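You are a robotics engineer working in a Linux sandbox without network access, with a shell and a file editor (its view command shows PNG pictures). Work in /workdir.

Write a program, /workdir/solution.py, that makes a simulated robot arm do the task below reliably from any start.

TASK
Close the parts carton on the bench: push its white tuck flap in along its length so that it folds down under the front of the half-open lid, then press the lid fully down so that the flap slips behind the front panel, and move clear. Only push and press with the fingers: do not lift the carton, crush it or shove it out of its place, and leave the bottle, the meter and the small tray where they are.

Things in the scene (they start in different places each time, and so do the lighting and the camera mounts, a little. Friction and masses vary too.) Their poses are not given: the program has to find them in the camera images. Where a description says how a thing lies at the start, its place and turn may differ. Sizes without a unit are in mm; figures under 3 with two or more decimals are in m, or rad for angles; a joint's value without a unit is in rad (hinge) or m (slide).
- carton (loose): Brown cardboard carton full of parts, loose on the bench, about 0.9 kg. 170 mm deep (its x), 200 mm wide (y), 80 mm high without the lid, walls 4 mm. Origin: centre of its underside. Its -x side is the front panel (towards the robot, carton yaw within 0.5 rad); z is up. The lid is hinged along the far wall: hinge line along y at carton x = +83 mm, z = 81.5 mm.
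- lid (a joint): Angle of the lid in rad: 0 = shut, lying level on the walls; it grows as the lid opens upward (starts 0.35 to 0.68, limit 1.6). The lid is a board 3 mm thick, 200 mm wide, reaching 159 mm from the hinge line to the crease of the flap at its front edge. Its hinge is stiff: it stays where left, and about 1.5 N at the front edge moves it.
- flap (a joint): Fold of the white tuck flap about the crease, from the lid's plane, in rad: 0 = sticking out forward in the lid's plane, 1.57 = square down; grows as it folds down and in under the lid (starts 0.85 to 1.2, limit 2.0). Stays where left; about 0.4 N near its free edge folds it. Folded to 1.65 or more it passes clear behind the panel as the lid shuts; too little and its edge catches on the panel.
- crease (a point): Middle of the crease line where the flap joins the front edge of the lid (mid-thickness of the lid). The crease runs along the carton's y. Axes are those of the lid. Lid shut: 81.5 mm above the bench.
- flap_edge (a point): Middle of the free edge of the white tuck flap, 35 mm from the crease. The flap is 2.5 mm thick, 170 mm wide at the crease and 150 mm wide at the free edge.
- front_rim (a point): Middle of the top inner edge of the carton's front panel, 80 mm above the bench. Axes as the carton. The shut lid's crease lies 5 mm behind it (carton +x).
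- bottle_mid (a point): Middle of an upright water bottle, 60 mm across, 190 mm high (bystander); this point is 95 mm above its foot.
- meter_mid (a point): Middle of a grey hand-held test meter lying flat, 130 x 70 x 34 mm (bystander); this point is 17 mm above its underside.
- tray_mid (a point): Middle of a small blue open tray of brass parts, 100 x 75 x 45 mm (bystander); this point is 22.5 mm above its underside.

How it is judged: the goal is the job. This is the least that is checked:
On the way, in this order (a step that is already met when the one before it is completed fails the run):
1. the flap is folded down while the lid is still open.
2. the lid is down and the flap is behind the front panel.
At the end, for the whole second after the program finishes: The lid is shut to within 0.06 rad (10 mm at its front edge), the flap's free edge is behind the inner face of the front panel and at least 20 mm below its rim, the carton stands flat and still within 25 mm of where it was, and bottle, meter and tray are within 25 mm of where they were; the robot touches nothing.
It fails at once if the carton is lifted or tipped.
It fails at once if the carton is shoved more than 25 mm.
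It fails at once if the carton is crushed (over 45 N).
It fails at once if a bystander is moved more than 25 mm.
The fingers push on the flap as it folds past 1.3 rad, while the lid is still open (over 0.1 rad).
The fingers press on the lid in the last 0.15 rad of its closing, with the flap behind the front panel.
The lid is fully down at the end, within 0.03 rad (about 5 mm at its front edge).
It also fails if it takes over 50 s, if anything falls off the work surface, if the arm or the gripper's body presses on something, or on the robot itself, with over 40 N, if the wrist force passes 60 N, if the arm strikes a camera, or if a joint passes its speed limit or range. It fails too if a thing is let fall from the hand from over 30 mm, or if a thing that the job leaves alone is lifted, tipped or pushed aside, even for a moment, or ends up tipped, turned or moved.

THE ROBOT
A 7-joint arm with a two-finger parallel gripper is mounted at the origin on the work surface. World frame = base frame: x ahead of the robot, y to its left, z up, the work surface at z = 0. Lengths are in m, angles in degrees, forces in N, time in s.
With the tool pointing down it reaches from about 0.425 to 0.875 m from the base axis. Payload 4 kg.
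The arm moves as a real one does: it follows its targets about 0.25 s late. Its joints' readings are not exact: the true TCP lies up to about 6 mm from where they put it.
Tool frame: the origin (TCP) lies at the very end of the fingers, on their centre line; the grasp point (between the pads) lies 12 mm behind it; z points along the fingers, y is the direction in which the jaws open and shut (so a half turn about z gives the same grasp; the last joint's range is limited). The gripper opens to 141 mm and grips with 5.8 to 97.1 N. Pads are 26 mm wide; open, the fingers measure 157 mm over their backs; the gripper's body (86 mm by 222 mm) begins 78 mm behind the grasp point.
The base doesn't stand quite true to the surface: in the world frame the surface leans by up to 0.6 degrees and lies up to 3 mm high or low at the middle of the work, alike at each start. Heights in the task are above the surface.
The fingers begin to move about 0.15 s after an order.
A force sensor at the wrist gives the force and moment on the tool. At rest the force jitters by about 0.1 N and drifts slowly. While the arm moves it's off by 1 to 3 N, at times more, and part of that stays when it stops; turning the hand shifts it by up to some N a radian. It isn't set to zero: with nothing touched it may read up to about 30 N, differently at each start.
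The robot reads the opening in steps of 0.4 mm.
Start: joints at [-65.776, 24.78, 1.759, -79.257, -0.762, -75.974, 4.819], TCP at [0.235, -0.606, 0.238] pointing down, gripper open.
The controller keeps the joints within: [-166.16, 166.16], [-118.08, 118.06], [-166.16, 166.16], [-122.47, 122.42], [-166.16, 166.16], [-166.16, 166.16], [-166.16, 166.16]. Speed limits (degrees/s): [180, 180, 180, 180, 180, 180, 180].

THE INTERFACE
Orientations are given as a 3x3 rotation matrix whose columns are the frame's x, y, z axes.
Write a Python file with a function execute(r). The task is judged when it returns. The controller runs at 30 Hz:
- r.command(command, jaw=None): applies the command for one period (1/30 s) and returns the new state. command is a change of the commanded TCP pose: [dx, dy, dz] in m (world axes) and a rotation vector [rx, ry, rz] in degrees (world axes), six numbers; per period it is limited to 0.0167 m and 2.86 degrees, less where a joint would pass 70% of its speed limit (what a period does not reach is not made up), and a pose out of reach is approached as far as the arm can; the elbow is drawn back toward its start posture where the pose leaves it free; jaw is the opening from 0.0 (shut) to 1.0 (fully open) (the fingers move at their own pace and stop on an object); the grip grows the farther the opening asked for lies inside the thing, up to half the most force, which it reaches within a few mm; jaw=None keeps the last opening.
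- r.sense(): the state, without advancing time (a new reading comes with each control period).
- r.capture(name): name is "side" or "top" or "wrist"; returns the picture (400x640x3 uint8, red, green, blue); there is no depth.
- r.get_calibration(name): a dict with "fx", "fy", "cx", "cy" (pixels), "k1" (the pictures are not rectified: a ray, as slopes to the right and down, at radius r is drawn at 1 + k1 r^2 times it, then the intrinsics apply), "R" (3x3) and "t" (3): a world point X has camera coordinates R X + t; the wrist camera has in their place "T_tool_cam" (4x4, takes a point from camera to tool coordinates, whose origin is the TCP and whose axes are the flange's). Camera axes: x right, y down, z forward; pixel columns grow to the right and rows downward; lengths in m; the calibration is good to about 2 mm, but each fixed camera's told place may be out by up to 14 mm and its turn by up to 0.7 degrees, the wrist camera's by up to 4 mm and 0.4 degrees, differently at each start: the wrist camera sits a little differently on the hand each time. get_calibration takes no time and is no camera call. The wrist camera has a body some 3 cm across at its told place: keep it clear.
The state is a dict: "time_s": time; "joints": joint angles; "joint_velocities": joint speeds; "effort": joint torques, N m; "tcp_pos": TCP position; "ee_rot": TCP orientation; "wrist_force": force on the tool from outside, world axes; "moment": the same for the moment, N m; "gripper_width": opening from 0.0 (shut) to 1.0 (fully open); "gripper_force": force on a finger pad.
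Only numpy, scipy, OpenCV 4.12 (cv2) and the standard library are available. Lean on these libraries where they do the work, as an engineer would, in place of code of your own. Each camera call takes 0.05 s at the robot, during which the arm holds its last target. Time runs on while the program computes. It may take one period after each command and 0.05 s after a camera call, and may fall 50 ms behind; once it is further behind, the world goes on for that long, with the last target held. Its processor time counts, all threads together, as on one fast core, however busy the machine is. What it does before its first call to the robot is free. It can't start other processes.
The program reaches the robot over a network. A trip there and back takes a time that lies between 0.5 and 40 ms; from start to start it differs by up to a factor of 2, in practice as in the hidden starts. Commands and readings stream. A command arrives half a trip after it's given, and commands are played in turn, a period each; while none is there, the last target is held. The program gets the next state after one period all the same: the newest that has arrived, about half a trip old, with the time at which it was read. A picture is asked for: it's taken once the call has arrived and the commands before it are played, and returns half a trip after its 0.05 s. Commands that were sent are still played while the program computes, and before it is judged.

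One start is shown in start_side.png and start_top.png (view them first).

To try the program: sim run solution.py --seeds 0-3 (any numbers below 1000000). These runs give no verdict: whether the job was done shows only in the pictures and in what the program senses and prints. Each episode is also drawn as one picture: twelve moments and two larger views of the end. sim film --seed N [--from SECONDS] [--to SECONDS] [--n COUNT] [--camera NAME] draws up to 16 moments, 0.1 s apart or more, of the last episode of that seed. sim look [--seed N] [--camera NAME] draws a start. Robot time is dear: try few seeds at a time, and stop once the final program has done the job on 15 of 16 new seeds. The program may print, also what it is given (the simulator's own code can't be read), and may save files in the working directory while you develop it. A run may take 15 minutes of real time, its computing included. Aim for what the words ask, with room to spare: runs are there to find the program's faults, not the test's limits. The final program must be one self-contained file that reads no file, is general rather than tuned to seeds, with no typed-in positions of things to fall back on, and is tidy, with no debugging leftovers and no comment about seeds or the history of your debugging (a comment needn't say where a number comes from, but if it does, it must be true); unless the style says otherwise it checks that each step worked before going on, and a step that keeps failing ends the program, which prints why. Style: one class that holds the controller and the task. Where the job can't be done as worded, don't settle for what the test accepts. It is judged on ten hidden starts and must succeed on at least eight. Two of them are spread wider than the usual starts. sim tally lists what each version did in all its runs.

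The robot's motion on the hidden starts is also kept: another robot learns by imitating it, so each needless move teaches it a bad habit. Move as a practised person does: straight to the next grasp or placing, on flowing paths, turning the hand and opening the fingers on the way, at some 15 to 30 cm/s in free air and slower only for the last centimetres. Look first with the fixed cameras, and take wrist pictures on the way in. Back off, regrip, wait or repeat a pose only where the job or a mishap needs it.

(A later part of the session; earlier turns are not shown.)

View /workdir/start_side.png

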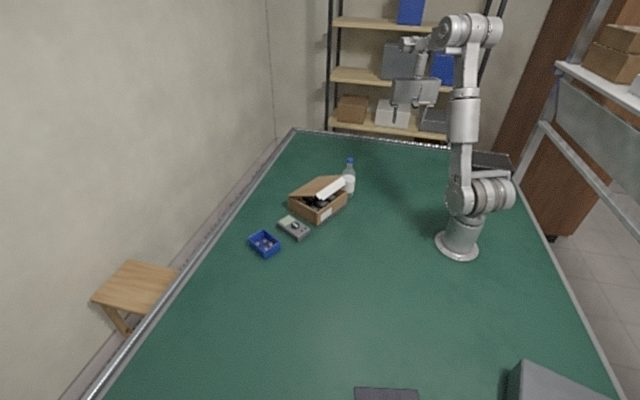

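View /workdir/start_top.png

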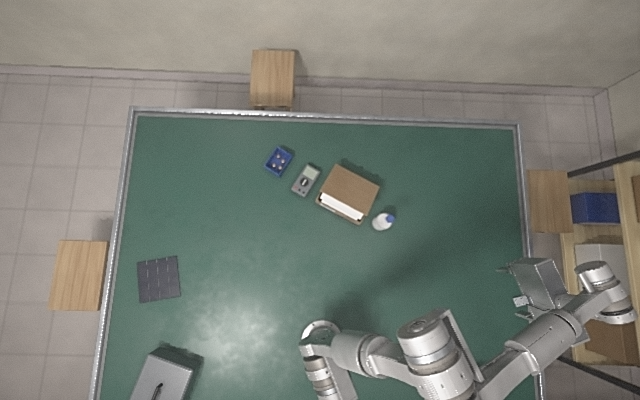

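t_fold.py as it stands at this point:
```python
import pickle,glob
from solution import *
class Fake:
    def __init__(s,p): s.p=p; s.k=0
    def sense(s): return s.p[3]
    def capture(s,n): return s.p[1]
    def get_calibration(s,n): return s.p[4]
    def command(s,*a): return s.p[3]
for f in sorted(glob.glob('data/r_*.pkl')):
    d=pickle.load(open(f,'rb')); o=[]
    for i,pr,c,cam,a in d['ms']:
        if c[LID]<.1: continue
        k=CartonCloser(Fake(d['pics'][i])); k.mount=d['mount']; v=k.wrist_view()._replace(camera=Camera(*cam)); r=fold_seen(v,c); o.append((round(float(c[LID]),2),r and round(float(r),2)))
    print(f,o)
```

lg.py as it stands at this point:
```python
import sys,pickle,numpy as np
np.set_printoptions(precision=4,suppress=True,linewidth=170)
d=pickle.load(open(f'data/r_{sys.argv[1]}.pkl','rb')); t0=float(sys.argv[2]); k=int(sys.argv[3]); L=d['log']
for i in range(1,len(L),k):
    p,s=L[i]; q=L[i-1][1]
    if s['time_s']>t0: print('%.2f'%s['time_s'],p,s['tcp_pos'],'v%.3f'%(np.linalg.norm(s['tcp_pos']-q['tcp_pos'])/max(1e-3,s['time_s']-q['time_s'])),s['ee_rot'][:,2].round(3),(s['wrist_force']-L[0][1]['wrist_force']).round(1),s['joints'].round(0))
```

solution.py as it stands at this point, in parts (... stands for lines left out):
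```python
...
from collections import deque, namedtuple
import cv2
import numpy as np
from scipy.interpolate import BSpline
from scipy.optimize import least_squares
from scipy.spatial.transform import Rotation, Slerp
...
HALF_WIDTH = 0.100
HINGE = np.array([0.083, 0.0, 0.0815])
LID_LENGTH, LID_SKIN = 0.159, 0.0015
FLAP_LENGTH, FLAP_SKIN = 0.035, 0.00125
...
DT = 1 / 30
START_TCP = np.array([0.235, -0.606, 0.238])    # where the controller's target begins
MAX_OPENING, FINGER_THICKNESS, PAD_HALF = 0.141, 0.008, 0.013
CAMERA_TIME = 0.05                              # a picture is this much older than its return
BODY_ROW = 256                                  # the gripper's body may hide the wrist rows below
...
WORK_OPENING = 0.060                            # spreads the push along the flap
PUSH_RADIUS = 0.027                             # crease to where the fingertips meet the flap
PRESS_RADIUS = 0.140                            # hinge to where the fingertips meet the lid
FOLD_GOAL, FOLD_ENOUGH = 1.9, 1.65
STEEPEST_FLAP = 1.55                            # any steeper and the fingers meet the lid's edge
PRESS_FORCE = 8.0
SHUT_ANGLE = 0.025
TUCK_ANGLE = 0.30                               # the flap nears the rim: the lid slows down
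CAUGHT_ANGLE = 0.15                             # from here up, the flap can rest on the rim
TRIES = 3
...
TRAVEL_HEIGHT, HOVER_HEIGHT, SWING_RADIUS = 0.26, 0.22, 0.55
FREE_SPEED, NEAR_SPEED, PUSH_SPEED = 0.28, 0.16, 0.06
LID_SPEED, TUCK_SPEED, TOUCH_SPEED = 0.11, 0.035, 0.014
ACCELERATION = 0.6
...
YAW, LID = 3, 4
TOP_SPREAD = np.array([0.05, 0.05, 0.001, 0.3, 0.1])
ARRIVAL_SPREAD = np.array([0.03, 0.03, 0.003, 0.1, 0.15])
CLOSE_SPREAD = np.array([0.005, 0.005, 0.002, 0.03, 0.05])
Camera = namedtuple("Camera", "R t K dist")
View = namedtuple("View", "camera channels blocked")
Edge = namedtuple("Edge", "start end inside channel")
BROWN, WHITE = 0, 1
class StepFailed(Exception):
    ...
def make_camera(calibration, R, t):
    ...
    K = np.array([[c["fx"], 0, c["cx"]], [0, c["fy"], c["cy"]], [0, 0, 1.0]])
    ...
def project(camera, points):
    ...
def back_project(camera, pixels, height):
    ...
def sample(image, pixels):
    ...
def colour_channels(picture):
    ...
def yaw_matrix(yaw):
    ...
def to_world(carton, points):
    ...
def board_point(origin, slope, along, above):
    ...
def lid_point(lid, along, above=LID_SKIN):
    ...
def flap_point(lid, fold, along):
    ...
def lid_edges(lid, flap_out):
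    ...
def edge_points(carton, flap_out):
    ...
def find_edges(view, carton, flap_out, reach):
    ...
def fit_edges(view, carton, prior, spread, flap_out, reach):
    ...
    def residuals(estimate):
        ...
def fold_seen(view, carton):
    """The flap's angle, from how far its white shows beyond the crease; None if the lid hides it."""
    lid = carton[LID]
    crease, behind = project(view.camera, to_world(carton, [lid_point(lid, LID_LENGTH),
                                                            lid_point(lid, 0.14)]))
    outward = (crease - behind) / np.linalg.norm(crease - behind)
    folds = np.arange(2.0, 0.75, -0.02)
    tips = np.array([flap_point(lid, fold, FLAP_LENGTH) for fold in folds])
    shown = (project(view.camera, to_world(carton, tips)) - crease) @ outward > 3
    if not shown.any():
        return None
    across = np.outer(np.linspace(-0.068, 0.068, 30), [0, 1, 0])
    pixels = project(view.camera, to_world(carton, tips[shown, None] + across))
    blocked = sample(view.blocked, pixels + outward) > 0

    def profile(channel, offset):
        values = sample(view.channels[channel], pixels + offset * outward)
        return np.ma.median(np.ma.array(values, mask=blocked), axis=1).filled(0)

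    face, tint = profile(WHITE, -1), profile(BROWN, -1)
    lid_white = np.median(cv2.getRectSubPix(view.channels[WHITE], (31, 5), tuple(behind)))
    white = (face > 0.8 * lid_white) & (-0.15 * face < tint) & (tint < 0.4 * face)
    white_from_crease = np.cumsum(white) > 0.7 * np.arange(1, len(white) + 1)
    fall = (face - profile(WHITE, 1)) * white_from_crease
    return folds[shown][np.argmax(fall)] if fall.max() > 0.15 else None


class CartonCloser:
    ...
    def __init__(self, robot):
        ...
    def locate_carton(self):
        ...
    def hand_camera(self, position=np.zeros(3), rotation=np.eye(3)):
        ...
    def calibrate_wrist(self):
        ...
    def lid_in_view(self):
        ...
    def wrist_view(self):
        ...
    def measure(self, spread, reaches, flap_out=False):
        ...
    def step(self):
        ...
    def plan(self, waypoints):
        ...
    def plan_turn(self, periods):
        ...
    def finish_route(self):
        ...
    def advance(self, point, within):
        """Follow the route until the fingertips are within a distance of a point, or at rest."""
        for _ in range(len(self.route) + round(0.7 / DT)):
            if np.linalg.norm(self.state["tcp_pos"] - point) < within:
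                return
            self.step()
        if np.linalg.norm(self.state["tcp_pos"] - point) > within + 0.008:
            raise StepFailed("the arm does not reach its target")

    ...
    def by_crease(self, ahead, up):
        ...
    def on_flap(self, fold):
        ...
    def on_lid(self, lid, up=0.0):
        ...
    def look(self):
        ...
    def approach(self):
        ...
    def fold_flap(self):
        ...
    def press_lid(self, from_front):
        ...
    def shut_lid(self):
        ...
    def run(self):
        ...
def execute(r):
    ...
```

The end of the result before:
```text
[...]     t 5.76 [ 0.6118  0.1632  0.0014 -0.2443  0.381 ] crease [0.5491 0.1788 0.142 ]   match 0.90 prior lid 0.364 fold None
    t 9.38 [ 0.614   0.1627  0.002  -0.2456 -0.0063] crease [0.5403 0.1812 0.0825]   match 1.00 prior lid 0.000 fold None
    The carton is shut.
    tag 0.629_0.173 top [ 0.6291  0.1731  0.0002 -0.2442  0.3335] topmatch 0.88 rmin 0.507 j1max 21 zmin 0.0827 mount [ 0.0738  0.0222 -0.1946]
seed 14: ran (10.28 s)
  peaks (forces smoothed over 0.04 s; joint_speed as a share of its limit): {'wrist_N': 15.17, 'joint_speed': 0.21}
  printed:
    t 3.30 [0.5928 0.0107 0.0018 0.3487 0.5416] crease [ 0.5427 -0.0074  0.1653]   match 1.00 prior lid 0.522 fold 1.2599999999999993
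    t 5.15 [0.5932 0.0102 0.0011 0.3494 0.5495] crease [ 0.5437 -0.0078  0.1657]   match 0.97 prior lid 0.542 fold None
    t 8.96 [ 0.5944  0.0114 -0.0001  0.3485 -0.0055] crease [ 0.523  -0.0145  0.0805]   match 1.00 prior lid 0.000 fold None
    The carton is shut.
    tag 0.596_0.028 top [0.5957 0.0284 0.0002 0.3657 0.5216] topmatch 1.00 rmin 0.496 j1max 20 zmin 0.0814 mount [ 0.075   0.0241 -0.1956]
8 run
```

```bash
cd /workdir; cat > z.py <<'E'
import sys,pickle,cv2
from solution import *
T=[]
for tag in sys.argv[1:]:
    d=pickle.load(open(f'data/r_{tag}.pkl','rb')); i,pr,c,cam,a=d['ms'][1]; cam=Camera(*cam)
    t=d['pics'][i][3]['time_s']; P=np.array([s['tcp_pos'] for _,s in d['log'] if t-.5<s['time_s']<t+.3])
    K=(P-c[:3])@yaw_matrix(c[YAW])+[.013,0,0]-lid_point(c[LID],LID_LENGTH,0); r=np.hypot(K[:,0],K[:,2])
    f=c[LID]+np.arctan2(-K[:,2],-K[:,0])+FLAP_SKIN/r; f=np.where(r>.015,f,0); print(tag,'lid %.2f geometric fold %.2f radius %.1f'%(c[LID],f.max(),r[f.argmax()]*1e3))
    o=np.array([100,195]); im=cv2.resize(d['pics'][i][1][195:250,100:470,::-1],None,fx=5,fy=5,interpolation=cv2.INTER_CUBIC)
    for ff,col in((1.65,(0,0,255)),(1.75,(0,255,255)),(1.85,(255,0,0))):
        for y in(-.06,0,.06):
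            p=(project(cam,to_world(c,flap_point(c[LID],ff,.035)+[0,y,0]))-o+.5)*5; cv2.circle(im,tuple(p.astype(int).tolist()),2,col,-1)
    T.append(im[40:-40])
cv2.imwrite('s.png',np.vstack(T))
E
python3 z.py 0.564_0.194 0.526_0.177 0.665_-0.065 0.608_-0.186 0.494_0.310 0.629_0.173
```

View /workdir/s.png

```text
0.564_0.194 lid 0.60 geometric fold 1.80 radius 27.1
0.526_0.177 lid 0.53 geometric fold 1.87 radius 26.9
0.665_-0.065 lid 0.57 geometric fold 1.84 radius 26.8
0.608_-0.186 lid 0.58 geometric fold 1.84 radius 25.3
0.494_0.310 lid 0.64 geometric fold 1.86 radius 27.3
0.629_0.173 lid 0.38 geometric fold 1.89 radius 27.3
```

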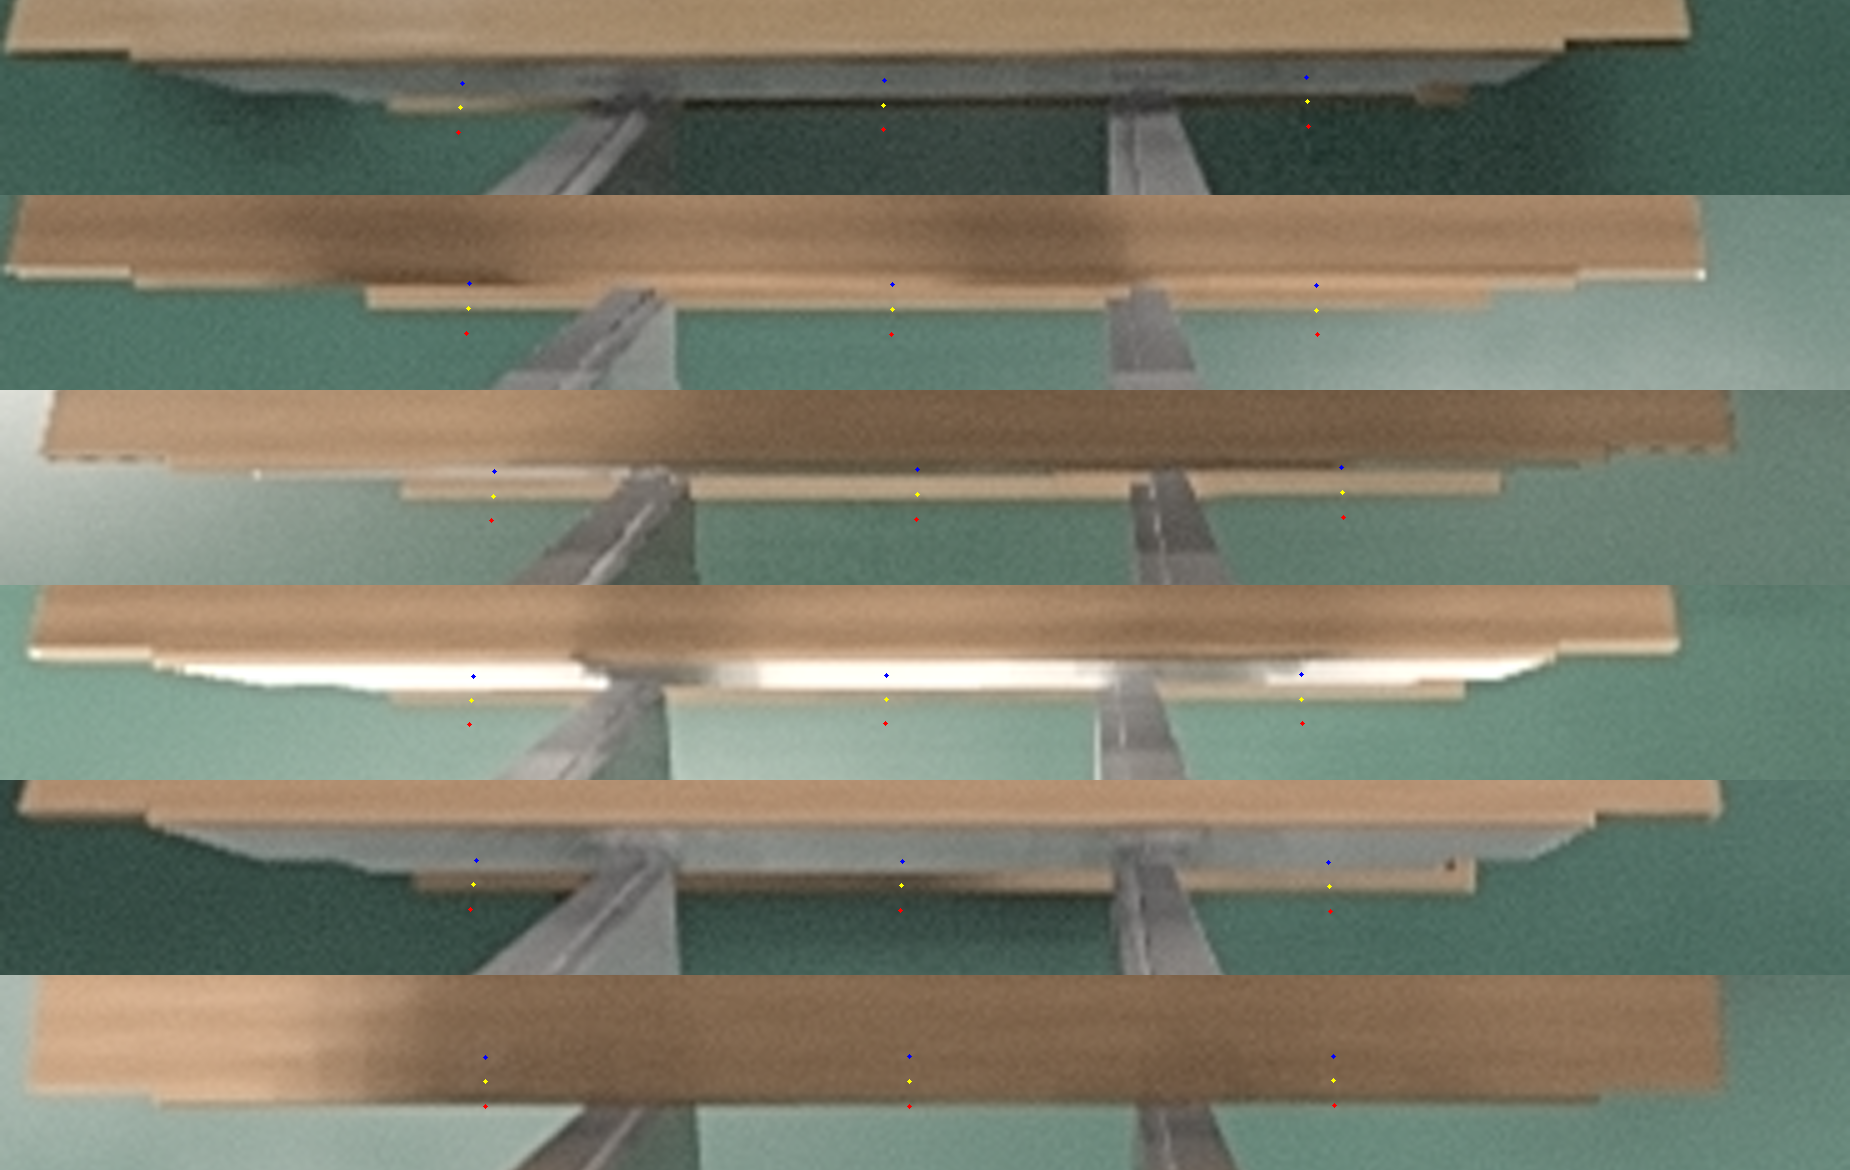

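```bash
cd /workdir; python3 - <<'E'
s=open('solution.py').read()
def rep(a,b):
    global s
    assert s.count(a)==1,a
    s=s.replace(a,b)
rep("face, tint = profile(WHITE, -1), profile(BROWN, -1)","face, tint = profile(WHITE, -1), profile(BROWN, -2)")
rep("tint < 0.4 * face","tint < 0.3 * face")
rep('''        if np.linalg.norm(self.state["tcp_pos"] - point) > within + 0.008:
            raise StepFailed("the arm does not reach its target")
''','''        if np.linalg.norm(self.state["tcp_pos"] - point) > within + 0.02:
            raise StepFailed("the arm does not reach its target")
        self.target = np.array(self.state["tcp_pos"])   # the controller has cut some commands short
''')
open('solution.py','w').write(s)
E
python3 t_fold.py
(cat solution.py dbg_tail.py; cat <<'E'
def look(s): s.carton=np.array([.337,-.283,0,-.5,.35])
def meas(s,*a,**k):
    s.wrist_view(); s.step(); s.step(); print(s.state['time_s'],s.target,s.state['tcp_pos'],s.state['joints'])
Dbg.look=look; Dbg.measure=meas; MATCH+= [0,0,0]
def fold_seen(*a): return None
E
) > fc.py; sim run fc.py --seeds 12; f=$(ls -t data/r_x* | head -1); f=${f#data/r_}; python3 lg.py ${f%.pkl} 1 5; rm data/r_x*
```

```text
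data/r_0.493_0.011.pkl [(0.51, 1.16), (0.51, None)]
data/r_0.494_0.310.pkl [(0.64, 1.02), (0.64, 1.8)]
data/r_0.526_0.177.pkl [(0.53, 1.1), (0.53, None)]
data/r_0.543_-0.149.pkl [(0.41, 1.16), (0.42, 1.48), (0.2, None), (0.2, None), (0.2, None), (0.2, None), (0.2, None)]
data/r_0.546_-0.227.pkl [(0.55, 1.2), (0.55, 1.76)]
data/r_0.564_0.194.pkl [(0.6, 1.14), (0.6, 1.78)]
data/r_0.567_-0.061.pkl [(0.52, 1.0), (0.51, 1.74)]
data/r_0.570_0.213.pkl [(0.48, 1.0), (0.47, None)]
data/r_0.596_0.028.pkl [(0.54, 1.26), (0.55, None)]
data/r_0.608_-0.186.pkl [(0.59, 0.94), (0.58, 1.8)]
data/r_0.614_0.005.pkl [(0.56, 1.04), (0.56, 1.74)]
data/r_0.619_0.224.pkl [(0.5, 1.14), (0.51, 1.5), (0.5, 1.72)]
data/r_0.629_0.173.pkl [(0.36, 1.16), (0.38, None)]
data/r_0.665_-0.065.pkl [(0.56, 1.02), (0.57, None)]
data/r_0.679_0.003.pkl [(0.65, 0.98), (0.65, 1.82)]
seed 12: ran (9.3 s)
  peaks (forces smoothed over 0.04 s; joint_speed as a share of its limit): {'wrist_N': 1.81, 'joint_speed': 0.6}
  printed:
    1.8083 [ 0.2442 -0.2369  0.2232] [ 0.2474 -0.2631  0.2388] [ -45.2435   -7.3631    5.5809 -117.3714    0.6533  -69.955   -11.0514]
    3.7583 [ 0.2585 -0.2401  0.1226] [ 0.265  -0.2431  0.1105] [  11.8572   14.3798  -50.601  -120.8596   14.3037  -50.7611  -18.1343]
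    7.975 [ 0.2983 -0.262   0.1648] [ 0.2987 -0.2611  0.155 ] [  11.6263   15.1383  -51.1696 -113.1258   13.8769  -58.063   -17.1766]
    The carton is shut.
    tag x1799213582807 top None topmatch 0.00 rmin 0.334 j1max 55 zmin 0.0747 mount [ 0.0732  0.0241 -0.1964]
seed 12 drawn, picture: /workdir/pics/film_34_12.png
1 run
1.06 [ 0.2609 -0.3771  0.2599] [ 0.2642 -0.451   0.2601] v0.275 [ 0.001 -0.004 -1.   ] [-0.8  0.1 -0.1] [-57.  10.   4. -97.  -1. -73.  -5.]
1.23 [ 0.2555 -0.3316  0.2564] [ 0.2637 -0.4047  0.2623] v0.279 [ 0.001 -0.005 -1.   ] [ 0.2 -0.4 -0.5] [ -55.    5.    4. -101.   -1.  -73.  -10.]
1.39 [ 0.2506 -0.2902  0.2472] [ 0.2599 -0.3587  0.2611] v0.274 [ 0.001 -0.005 -1.   ] [-0.1 -0.2  0.1] [ -52.    1.    5. -106.   -0.  -72.  -13.]
1.56 [ 0.2465 -0.2563  0.234 ] [ 0.2541 -0.3143  0.2549] v0.269 [-0.001 -0.002 -1.   ] [-1.2  0.3  0.3] [ -49.   -3.    5. -111.    0.  -72.  -13.]
1.81 [ 0.2442 -0.2369  0.2232] [ 0.2474 -0.2631  0.2388] v0.153 [-0.001 -0.001 -1.   ] [-0.5  1.3 -0.2] [ -45.   -7.    6. -117.    1.  -70.  -11.]
1.98 [ 0.2435 -0.2308  0.2074] [ 0.2453 -0.2464  0.2297] v0.103 [ 0.    -0.002 -1.   ] [ 0.   0.5 -0. ] [ -43.   -9.    5. -120.    1.  -69.   -9.]
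2.14 [ 0.2435 -0.2307  0.1808] [ 0.2443 -0.2357  0.2177] v0.094 [ 0.005 -0.    -1.   ] [0.2 0.9 0.7] [ -37.   -9.    1. -121.    0.  -67.   -7.]
2.31 [ 0.2436 -0.2317  0.1551] [ 0.2443 -0.2309  0.1966] v0.148 [ 0.01   0.005 -1.   ] [-0.3 -0.5  0. ] [ -23.   -6.  -12. -122.   -1.  -64.   -5.]
2.48 [ 0.2437 -0.232   0.1372] [ 0.2441 -0.2294  0.1698] v0.164 [ 0.009  0.012 -1.   ] [ 0.4 -0.4 -0.1] [  -5.   -3.  -28. -122.   -0.  -60.   -4.]
2.64 [ 0.2451 -0.2328  0.1272] [ 0.2437 -0.2288  0.1472] v0.108 [ 0.004  0.016 -1.   ] [-0.7  0.3 -0.6] [   9.    2.  -43. -122.    3.  -56.   -6.]
2.81 [ 0.2494 -0.2352  0.1186] [ 0.2463 -0.2296  0.1341] v0.066 [ 0.004  0.01  -1.   ] [-0.5 -0.1 -0.5] [  15.    6.  -50. -122.    7.  -54.  -10.]
2.98 [ 0.2562 -0.2389  0.1123] [ 0.2491 -0.2319  0.125 ] v0.058 [ 0.004  0.005 -1.   ] [-0.4  0.1 -0.2] [  16.    9.  -52. -122.   10.  -52.  -13.]
3.14 [ 0.2644 -0.2433  0.1094] [ 0.2504 -0.2348  0.1166] v0.047 [-0.002  0.005 -1.   ] [-1.   0.3 -0.1] [  15.   11.  -52. -122.   12.  -52.  -16.]
3.31 [ 0.2658 -0.2441  0.1091] [ 0.2583 -0.2406  0.1123] v0.064 [-0.001  0.001 -1.   ] [-0.   0.2 -0. ] [  13.   13.  -51. -122.   13.  -51.  -17.]
3.48 [ 0.2655 -0.2439  0.1091] [ 0.2642 -0.2442  0.1105] v0.018 [ 0.002 -0.002 -1.   ] [-0.1  0.2 -0.2] [  12.   14.  -51. -121.   14.  -51.  -18.]
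3.73 [ 0.2598 -0.2408  0.1185] [ 0.2652 -0.2436  0.1102] v0.018 [ 0.001 -0.001 -1.   ] [-0.1  0.  -0.2] [  12.   14.  -51. -121.   14.  -51.  -18.]
3.89 [ 0.2549 -0.2382  0.1398] [ 0.2621 -0.2418  0.1152] v0.066 [-0.002 -0.001 -1.   ] [ 0.2  0.  -0.9] [  13.   14.  -51. -121.   13.  -51.  -17.]
4.06 [ 0.2585 -0.2401  0.1505] [ 0.2564 -0.2387  0.1299] v0.103 [-0.003  0.002 -1.   ] [-0.4  0.8  0.3] [  16.   11.  -53. -120.   11.  -54.  -14.]
4.22 [ 0.2779 -0.2507  0.154 ] [ 0.2579 -0.2378  0.1435] v0.078 [-0.002  0.003 -1.   ] [-0.9  0.5  0.1] [  18.   10.  -55. -119.   10.  -55.  -13.]
4.39 [ 0.2983 -0.2619  0.1497] [ 0.2685 -0.2466  0.1523] v0.116 [ 0.001 -0.    -1.   ] [-0.6  0.5  0.1] [  17.   11.  -54. -117.   10.  -57.  -14.]
4.56 [ 0.3048 -0.2654  0.1368] [ 0.2873 -0.2563  0.153 ] v0.126 [ 0.002 -0.003 -1.   ] [ 0.1 -0.1  0.7] [  13.   14.  -52. -115.   13.  -57.  -16.]
4.72 [ 0.3047 -0.2654  0.1258] [ 0.2994 -0.263   0.145 ] v0.088 [ 0.002 -0.003 -1.   ] [ 0.2 -0.6  0. ] [  10.   16.  -50. -114.   15.  -56.  -18.]
4.89 [ 0.3027 -0.2642  0.118 ] [ 0.3054 -0.266   0.1344] v0.070 [ 0.004 -0.004 -1.   ] [ 1.  -0.5 -0.2] [   9.   17.  -49. -114.   16.  -55.  -20.]
5.06 [ 0.3014 -0.2636  0.1124] [ 0.3045 -0.2655  0.1246] v0.055 [ 0.002 -0.002 -1.   ] [-0.1  0.3 -0.2] [   8.   18.  -48. -115.   17.  -54.  -20.]
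5.22 [ 0.3004 -0.263   0.1067] [ 0.3026 -0.2644  0.1171] v0.042 [ 0.001 -0.001 -1.   ] [-0.3  0.2  0. ] [   7.   19.  -48. -115.   17.  -53.  -21.]
5.39 [ 0.2996 -0.2626  0.1009] [ 0.3012 -0.2636  0.1108] v0.038 [ 0. -0. -1.] [ 0.1  0.2 -0.2] [   7.   19.  -48. -116.   18.  -52.  -21.]
5.56 [ 0.299  -0.2622  0.0951] [ 0.3002 -0.263   0.1049] v0.036 [ 0. -0. -1.] [-0.   0.1  0. ] [   6.   20.  -47. -116.   18.  -52.  -22.]
5.72 [ 0.2986 -0.262   0.0896] [ 0.2994 -0.2625  0.0991] v0.035 [ 0. -0. -1.] [-0.2  0.1 -0.1] [   6.   20.  -47. -117.   19.  -51.  -23.]
5.89 [ 0.2984 -0.2619  0.0858] [ 0.2988 -0.2622  0.0934] v0.033 [-0.  0. -1.] [ 0.3 -0.   0. ] [   5.   20.  -46. -117.   19.  -50.  -23.]
6.06 [ 0.2984 -0.2619  0.0834] [ 0.2985 -0.2621  0.0889] v0.024 [-0.  0. -1.] [0.  0.2 0.2] [   5.   21.  -46. -118.   20.  -49.  -24.]
6.22 [ 0.2984 -0.2619  0.081 ] [ 0.2984 -0.262   0.0857] v0.017 [ 0. -0. -1.] [-0.2  0.2  0.1] [   5.   21.  -46. -118.   20.  -49.  -24.]
6.39 [ 0.2984 -0.2619  0.0787] [ 0.2984 -0.262   0.0831] v0.015 [ 0. -0. -1.] [ 0.1 -0.1  0. ] [   4.   21.  -46. -118.   20.  -49.  -24.]
6.56 [ 0.2984 -0.2619  0.0764] [ 0.2983 -0.262   0.0807] v0.015 [-0. -0. -1.] [-0.2 -0.1 -0. ] [   4.   22.  -45. -118.   21.  -48.  -24.]
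6.72 [ 0.2984 -0.2619  0.0744] [ 0.2983 -0.262   0.0783] v0.014 [ 0. -0. -1.] [ 0.1 -0.1  0.2] [   4.   22.  -45. -118.   21.  -48.  -25.]
6.89 [ 0.2984 -0.2619  0.074 ] [ 0.2983 -0.2619  0.0762] v0.011 [-0.  0. -1.] [0.1 0.1 0. ] [   4.   22.  -45. -118.   21.  -48.  -25.]
7.06 [ 0.2984 -0.2619  0.074 ] [ 0.2983 -0.262   0.0751] v0.004 [-0.  0. -1.] [ 0.3  0.1 -0. ] [   4.   22.  -45. -118.   21.  -48.  -25.]
7.22 [ 0.2984 -0.2619  0.078 ] [ 0.2983 -0.262   0.0747] v0.001 [-0. -0. -1.] [0.2 0.1 0.2] [   3.   22.  -45. -118.   21.  -48.  -25.]
7.39 [ 0.2984 -0.2619  0.108 ] [ 0.2976 -0.2612  0.0751] v0.033 [-0.002  0.001 -1.   ] [ 0.8 -0.4 -1.1] [   4.   22.  -45. -118.   21.  -48.  -25.]
7.56 [ 0.2983 -0.2619  0.1429] [ 0.2948 -0.2613  0.0932] v0.164 [-0.007  0.005 -1.   ] [-0.3 -0.9 -0.8] [   5.   21.  -47. -117.   19.  -50.  -23.]
7.72 [ 0.2983 -0.262   0.1616] [ 0.298  -0.2619  0.1232] v0.179 [-0.001  0.001 -1.   ] [-0.1 -0.   0.4] [   8.   18.  -49. -115.   17.  -54.  -20.]
7.97 [ 0.2983 -0.262   0.1648] [ 0.2987 -0.2611  0.155 ] v0.079 [-0.001  0.001 -1.   ] [-0.1  0.   0.7] [  12.   15.  -51. -113.   14.  -58.  -17.]
```

```bash
cd /workdir; sed -n 15,62p solution.py; sed -n '/# Task$/,$p' solution.py; awk 'length>101' solution.py; sim run solution.py --seeds 100-107 | grep -v printed
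```

```text
cv2.setNumThreads(1)

# Carton, in its own frame. A skin is half a board's thickness.
HALF_WIDTH = 0.100
HINGE = np.array([0.083, 0.0, 0.0815])
LID_LENGTH, LID_SKIN = 0.159, 0.0015
FLAP_LENGTH, FLAP_SKIN = 0.035, 0.00125

# Robot.
DT = 1 / 30
START_TCP = np.array([0.235, -0.606, 0.238])    # where the controller's target begins
MAX_OPENING, FINGER_THICKNESS, PAD_HALF = 0.141, 0.008, 0.013
CAMERA_TIME = 0.05                              # a picture is this much older than its return
BODY_ROW = 256                                  # the gripper's body may hide the wrist rows below

# Task.
WORK_OPENING = 0.060                            # spreads the push along the flap
PUSH_RADIUS = 0.027                             # crease to where the fingertips meet the flap
PRESS_RADIUS = 0.140                            # hinge to where the fingertips meet the lid
FOLD_GOAL, FOLD_ENOUGH = 1.9, 1.65
STEEPEST_FLAP = 1.55                            # any steeper and the fingers meet the lid's edge
PRESS_FORCE = 8.0
SHUT_ANGLE = 0.025
TUCK_ANGLE = 0.30                               # the flap nears the rim: the lid slows down
CAUGHT_ANGLE = 0.15                             # from here up, the flap can rest on the rim
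TRIES = 3

# Motion. The hand travels above the bottle and hovers above the highest lid.
TRAVEL_HEIGHT, HOVER_HEIGHT, SWING_RADIUS = 0.26, 0.22, 0.55
FREE_SPEED, NEAR_SPEED, PUSH_SPEED = 0.28, 0.16, 0.06
LID_SPEED, TUCK_SPEED, TOUCH_SPEED = 0.11, 0.035, 0.014
ACCELERATION = 0.6

# How far a fit expects each entry of the estimate to be out.
YAW, LID = 3, 4
TOP_SPREAD = np.array([0.05, 0.05, 0.001, 0.3, 0.1])
ARRIVAL_SPREAD = np.array([0.03, 0.03, 0.003, 0.1, 0.15])
CLOSE_SPREAD = np.array([0.005, 0.005, 0.002, 0.03, 0.05])

Camera = namedtuple("Camera", "R t K dist")
View = namedtuple("View", "camera channels blocked")
Edge = namedtuple("Edge", "start end inside channel")
BROWN, WHITE = 0, 1


class StepFailed(Exception):
    """A step of the task could not be completed."""

    # Task

    def look(self):
        """Find the carton and calibrate the wrist camera."""
        if not any(self.locate_carton() for _ in range(TRIES)):
            raise StepFailed("the top camera does not find the carton")
        self.calibrate_wrist()

    def approach(self):
        """Swing over the bystanders to above the flap, measuring the carton on the way in."""
        hover = self.by_crease(-PUSH_RADIUS - PAD_HALF, 0.035)
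        hover[2] = max(hover[2], HOVER_HEIGHT)
        middle = (self.target + hover) / 2
        middle[:2] *= max(1, SWING_RADIUS / np.hypot(*middle[:2]))
        near = hover + 0.06 * (middle - hover) / np.linalg.norm(middle - hover)
        middle[2] = near[2] = TRAVEL_HEIGHT
        self.jaw = WORK_OPENING / MAX_OPENING
        self.plan([(middle, FREE_SPEED), (near, FREE_SPEED), (hover, NEAR_SPEED)])
        self.plan_turn(round(0.85 * len(self.route)))
        self.advance(hover, 0.08)
        while self.route and not self.lid_in_view():
            self.step()
        self.measure(ARRIVAL_SPREAD, (45, 14, 4), flap_out=True)
        self.plan_turn(10)

    def fold_flap(self):
        """Push the flap down and in round its crease; see how far it went while backing off."""
        goal = FOLD_GOAL
        for _ in range(TRIES):
            goal = min(goal, self.carton[LID] + STEEPEST_FLAP)
            folds = np.linspace(self.carton[LID], goal, 8)
            self.plan([(self.by_crease(-PUSH_RADIUS - PAD_HALF, 0.015), NEAR_SPEED),
                       *((self.on_flap(fold), PUSH_SPEED) for fold in folds)])
            self.finish_route()
            self.advance(self.on_flap(goal), 0.003)
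            self.plan([(self.on_flap(goal - 0.3), NEAR_SPEED),
                       (self.by_crease(-PAD_HALF - 0.018, 0.02), NEAR_SPEED)])
            for _ in range(4):
                self.step()
            view = self.measure(CLOSE_SPREAD, (10, 3))
            fold = fold_seen(view, self.carton)
            if fold is None or fold >= FOLD_ENOUGH:
                return
            goal += min(FOLD_GOAL - fold, 0.15)
        raise StepFailed(f"the flap stays at {fold:.2f} rad")

    def press_lid(self, from_front):
        """Take the lid down along its arc until it resists, then rise clear and measure it."""
        unloaded = self.state["wrist_force"][2]
        hop = (-PAD_HALF - 0.014, PAD_HALF + 0.012) if from_front else ()
        angles = np.linspace(max(self.carton[LID], 0.08), 0.06, 9)
        self.plan([*((self.by_crease(ahead, 0.018), NEAR_SPEED) for ahead in hop),
                   *((self.on_lid(angle), LID_SPEED if angle > TUCK_ANGLE else TUCK_SPEED)
                     for angle in angles),
                   *((self.on_lid(0, up), TOUCH_SPEED) for up in (0.002, 0.0, -0.009))])
        for _ in range(len(self.route) + round(0.4 / DT)):
            self.step()
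            if self.state["wrist_force"][2] - unloaded > PRESS_FORCE:
                break
        gap = self.state["tcp_pos"][2] - self.on_lid(0)[2]
        self.carton[LID] = np.arcsin(np.clip(gap / PRESS_RADIUS, 0, 1))

        clear = self.state["tcp_pos"] + [0, 0, 0.09]
        self.velocity = np.array([0, 0, LID_SPEED])     # take the load off at once
        self.plan([(clear, FREE_SPEED)])
        self.advance(clear, 0.035)
        self.measure(CLOSE_SPREAD, (10, 3))

    def shut_lid(self):
        """Press until the lid is seen to be down; a flap resting on the rim is not forced."""
        for attempt in range(TRIES):
            self.press_lid(from_front=attempt == 0)
            if self.carton[LID] < SHUT_ANGLE:
                return
            if CAUGHT_ANGLE < self.carton[LID] < TUCK_ANGLE:
                raise StepFailed("the flap has caught on the front panel")
        raise StepFailed(f"the lid stays open by {self.carton[LID]:.2f} rad")

    def run(self):
        try:
            self.look()
            self.approach()
            self.fold_flap()
            self.shut_lid()
            print("The carton is shut.")
        except StepFailed as failure:
            print(f"Stopped: {failure}.")
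        self.finish_route()


def execute(r):
    CartonCloser(r).run()
seed 100: ran (10.03 s)
  peaks (forces smoothed over 0.04 s; joint_speed as a share of its limit): {'wrist_N': 14.41, 'joint_speed': 0.14}
    The carton is shut.
seed 101: ran (9.62 s)
  peaks (forces smoothed over 0.04 s; joint_speed as a share of its limit): {'wrist_N': 13.4, 'joint_speed': 0.2}
    The carton is shut.
seed 102: ran (10.62 s)
  peaks (forces smoothed over 0.04 s; joint_speed as a share of its limit): {'wrist_N': 15.03, 'joint_speed': 0.16}
    The carton is shut.
seed 103: ran (9.62 s)
  peaks (forces smoothed over 0.04 s; joint_speed as a share of its limit): {'wrist_N': 17.2, 'joint_speed': 0.31}
    The carton is shut.
seed 104: ran (10.66 s)
  peaks (forces smoothed over 0.04 s; joint_speed as a share of its limit): {'wrist_N': 15.25, 'joint_speed': 0.16}
    The carton is shut.
seed 105: ran (10.97 s)
  peaks (forces smoothed over 0.04 s; joint_speed as a share of its limit): {'wrist_N': 12.98, 'joint_speed': 0.15}
    The carton is shut.
seed 106: ran (9.53 s)
  peaks (forces smoothed over 0.04 s; joint_speed as a share of its limit): {'wrist_N': 13.47, 'joint_speed': 0.19}
    The carton is shut.
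seed 107: ran (9.73 s)
  peaks (forces smoothed over 0.04 s; joint_speed as a share of its limit): {'wrist_N': 16.05, 'joint_speed': 0.24}
    The carton is shut.
seed 100 drawn, picture: /workdir/pics/film_42_100.png
seed 101 drawn, picture: /workdir/pics/film_42_101.png
seed 102 drawn, picture: /workdir/pics/film_42_102.png
seed 103 drawn, picture: /workdir/pics/film_42_103.png
seed 104 drawn, picture: /workdir/pics/film_42_104.png
seed 105 drawn, picture: /workdir/pics/film_42_105.png
seed 106 drawn, picture: /workdir/pics/film_42_106.png
seed 107 drawn, picture: /workdir/pics/film_42_107.png
8 run
```

```bash
cd /workdir; sim run solution.py --seeds 108-115 | grep -v -e printed -e drawn; python3 - <<'E'
import cv2,glob,numpy as np
T=[];S=[]
for k in range(100,116):
    im=cv2.imread(sorted(glob.glob(f'pics/film_*_{k}.png'))[-1]); T.append(cv2.resize(im[675:1015,:600],(480,272),interpolation=cv2.INTER_AREA))
    S.append(cv2.resize(np.hstack([im[45:175,85:205],im[495:625,985:1105]]),None,fx=2,fy=2,interpolation=cv2.INTER_CUBIC))
for n,A in(('s',T),('f',S)): cv2.imwrite(n+'.png',np.vstack([np.hstack(A[i:i+4]) for i in range(0,16,4)]))
E
sim tally | tail -20
```

View /workdir/s.png

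View /workdir/f.png

```text
seed 108: ran (10.71 s)
  peaks (forces smoothed over 0.04 s; joint_speed as a share of its limit): {'wrist_N': 12.87, 'joint_speed': 0.14}
    The carton is shut.
seed 109: ran (10.37 s)
  peaks (forces smoothed over 0.04 s; joint_speed as a share of its limit): {'wrist_N': 15.64, 'joint_speed': 0.17}
    The carton is shut.
seed 110: ran (10.14 s)
  peaks (forces smoothed over 0.04 s; joint_speed as a share of its limit): {'wrist_N': 14.03, 'joint_speed': 0.14}
    The carton is shut.
seed 111: ran (10.16 s)
  peaks (forces smoothed over 0.04 s; joint_speed as a share of its limit): {'wrist_N': 16.02, 'joint_speed': 0.2}
    The carton is shut.
seed 112: ran (10.52 s)
  peaks (forces smoothed over 0.04 s; joint_speed as a share of its limit): {'wrist_N': 15.21, 'joint_speed': 0.17}
    The carton is shut.
seed 113: ran (9.42 s)
  peaks (forces smoothed over 0.04 s; joint_speed as a share of its limit): {'wrist_N': 17.47, 'joint_speed': 0.3}
    The carton is shut.
seed 114: ran (9.38 s)
  peaks (forces smoothed over 0.04 s; joint_speed as a share of its limit): {'wrist_N': 14.91, 'joint_speed': 0.3}
    The carton is shut.
seed 115: ran (10.62 s)
  peaks (forces smoothed over 0.04 s; joint_speed as a share of its limit): {'wrist_N': 14.41, 'joint_speed': 0.15}
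    The carton is shut.
8 run
versions 1-3: 13 runs
version 4, dev.py: 1 runs, on seeds 0; peak wrist force 1 N, highest fall 0 mm, largest shift of a thing to be left alone 0 mm
version 5, dev.py: 1 runs, on seeds 0; peak wrist force 12 N, highest fall 0 mm, largest shift of a thing to be left alone 0 mm
version 6, dev.py: 4 runs, on seeds 1-4; peak wrist force 19 N, highest fall 0 mm, largest shift of a thing to be left alone 0 mm
version 7, fa.py: 1 runs, on seeds 5; peak wrist force 17 N, highest fall 0 mm, largest shift of a thing to be left alone 0 mm
version 8, fb.py: 1 runs, on seeds 6; peak wrist force 61 N, highest fall 0 mm, largest shift of a thing to be left alone 0 mm
version 9, fa.py: 1 runs, on seeds 5; peak wrist force 25 N, highest fall 0 mm, largest shift of a thing to be left alone 5 mm
version 10, fb.py: 1 runs, on seeds 6; peak wrist force 1 N, highest fall 0 mm, largest shift of a thing to be left alone 0 mm
version 11, fa.py: 1 runs, on seeds 5; peak wrist force 14 N, highest fall 0 mm, largest shift of a thing to be left alone 0 mm
version 12, fb.py: 1 runs, on seeds 6; peak wrist force 37 N, highest fall 0 mm, largest shift of a thing to be left alone 7 mm
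version 13, dev.py: 8 runs, on seeds 7-14; peak wrist force 16 N, highest fall 0 mm, largest shift of a thing to be left alone 0 mm
version 14, fc.py: 1 runs, on seeds 12; peak wrist force 2 N, highest fall 0 mm, largest shift of a thing to be left alone 0 mm
version 15, solution.py as it stands: 16 runs, on seeds 100-115; peak wrist force 18 N, highest fall 0 mm, largest shift of a thing to be left alone 0 mm
```

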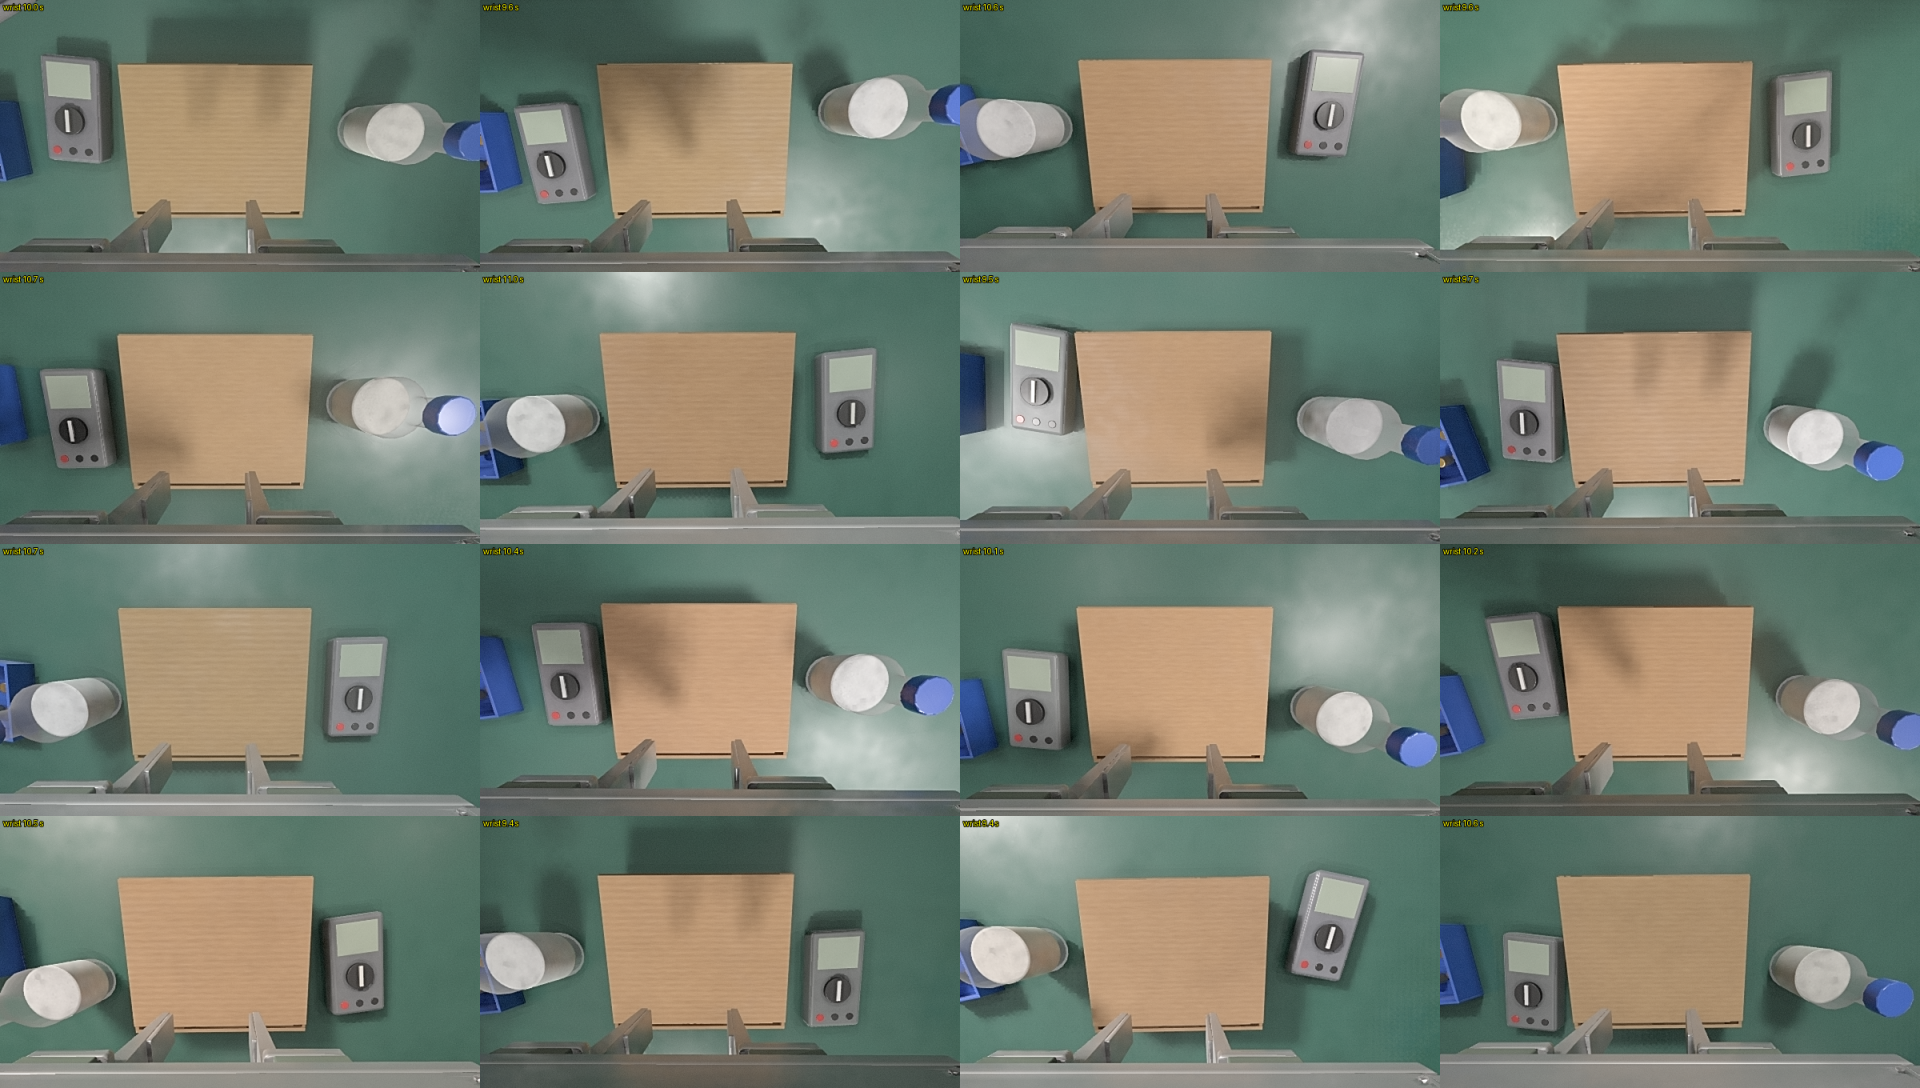

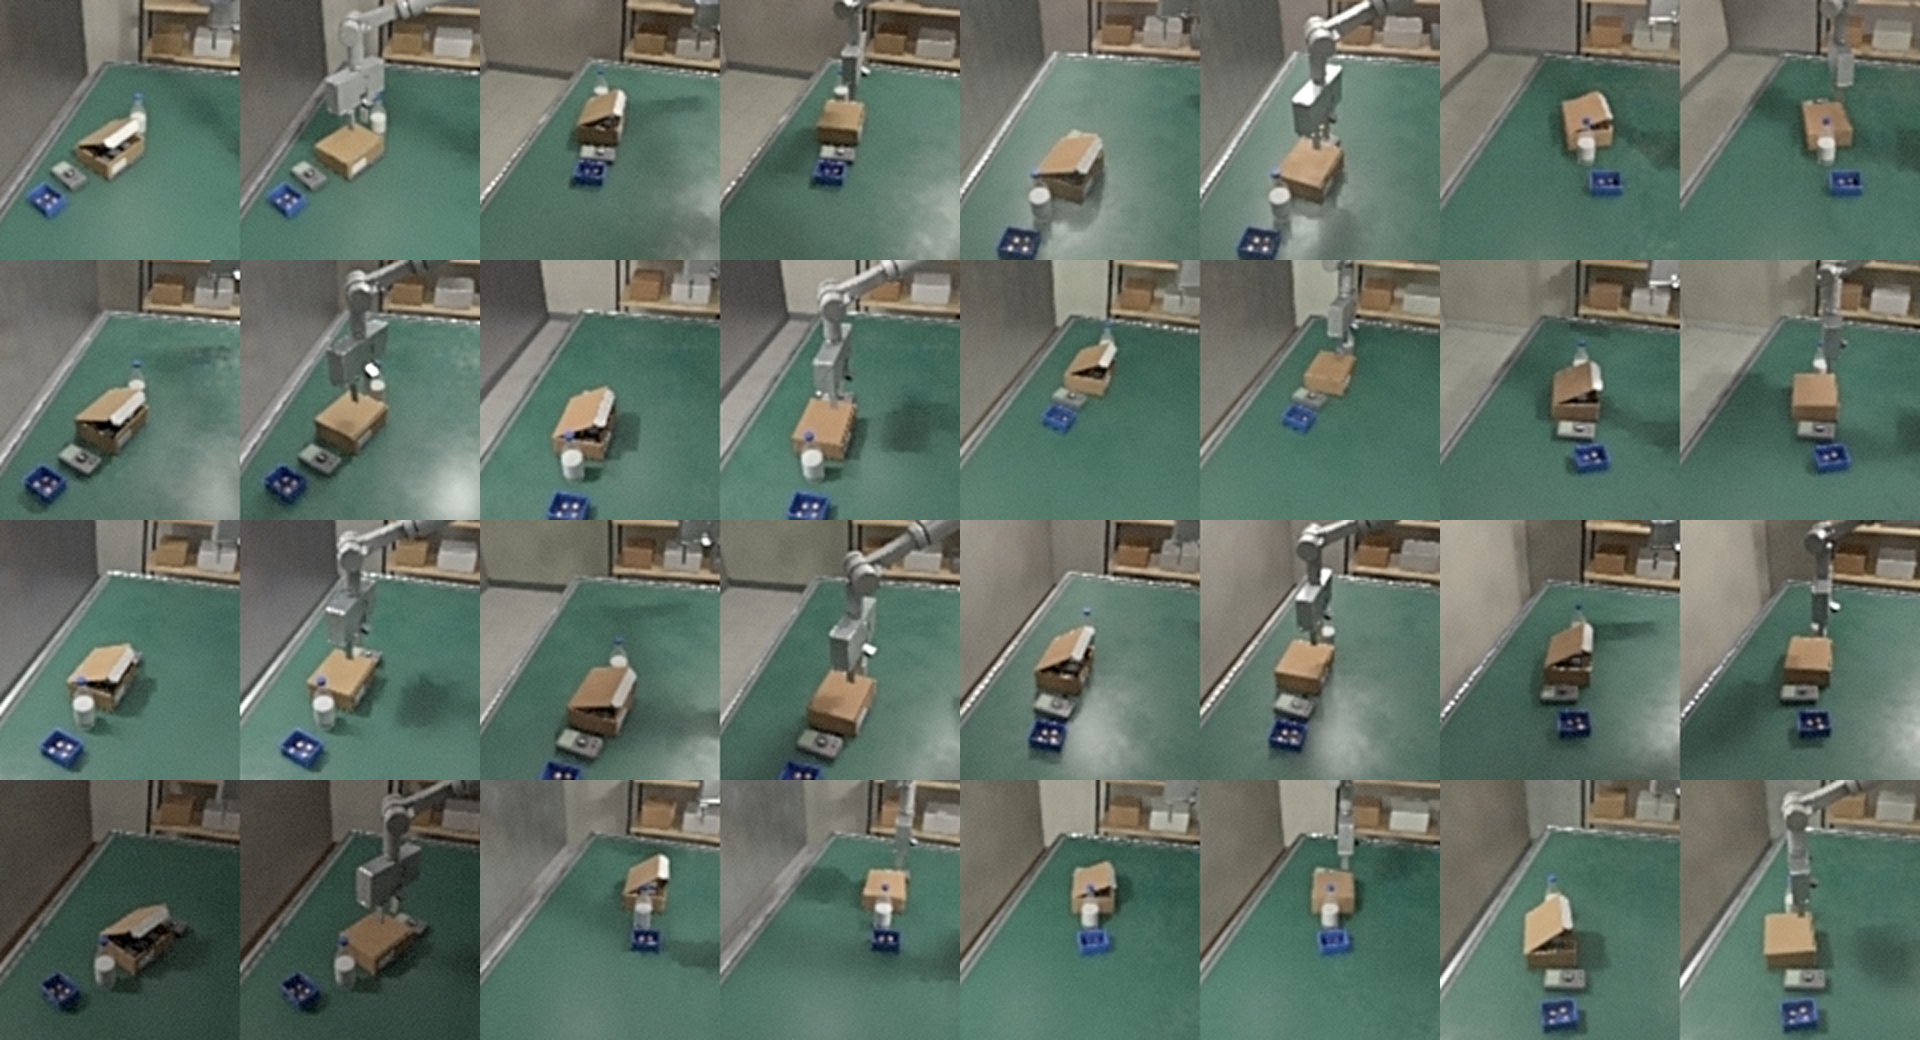

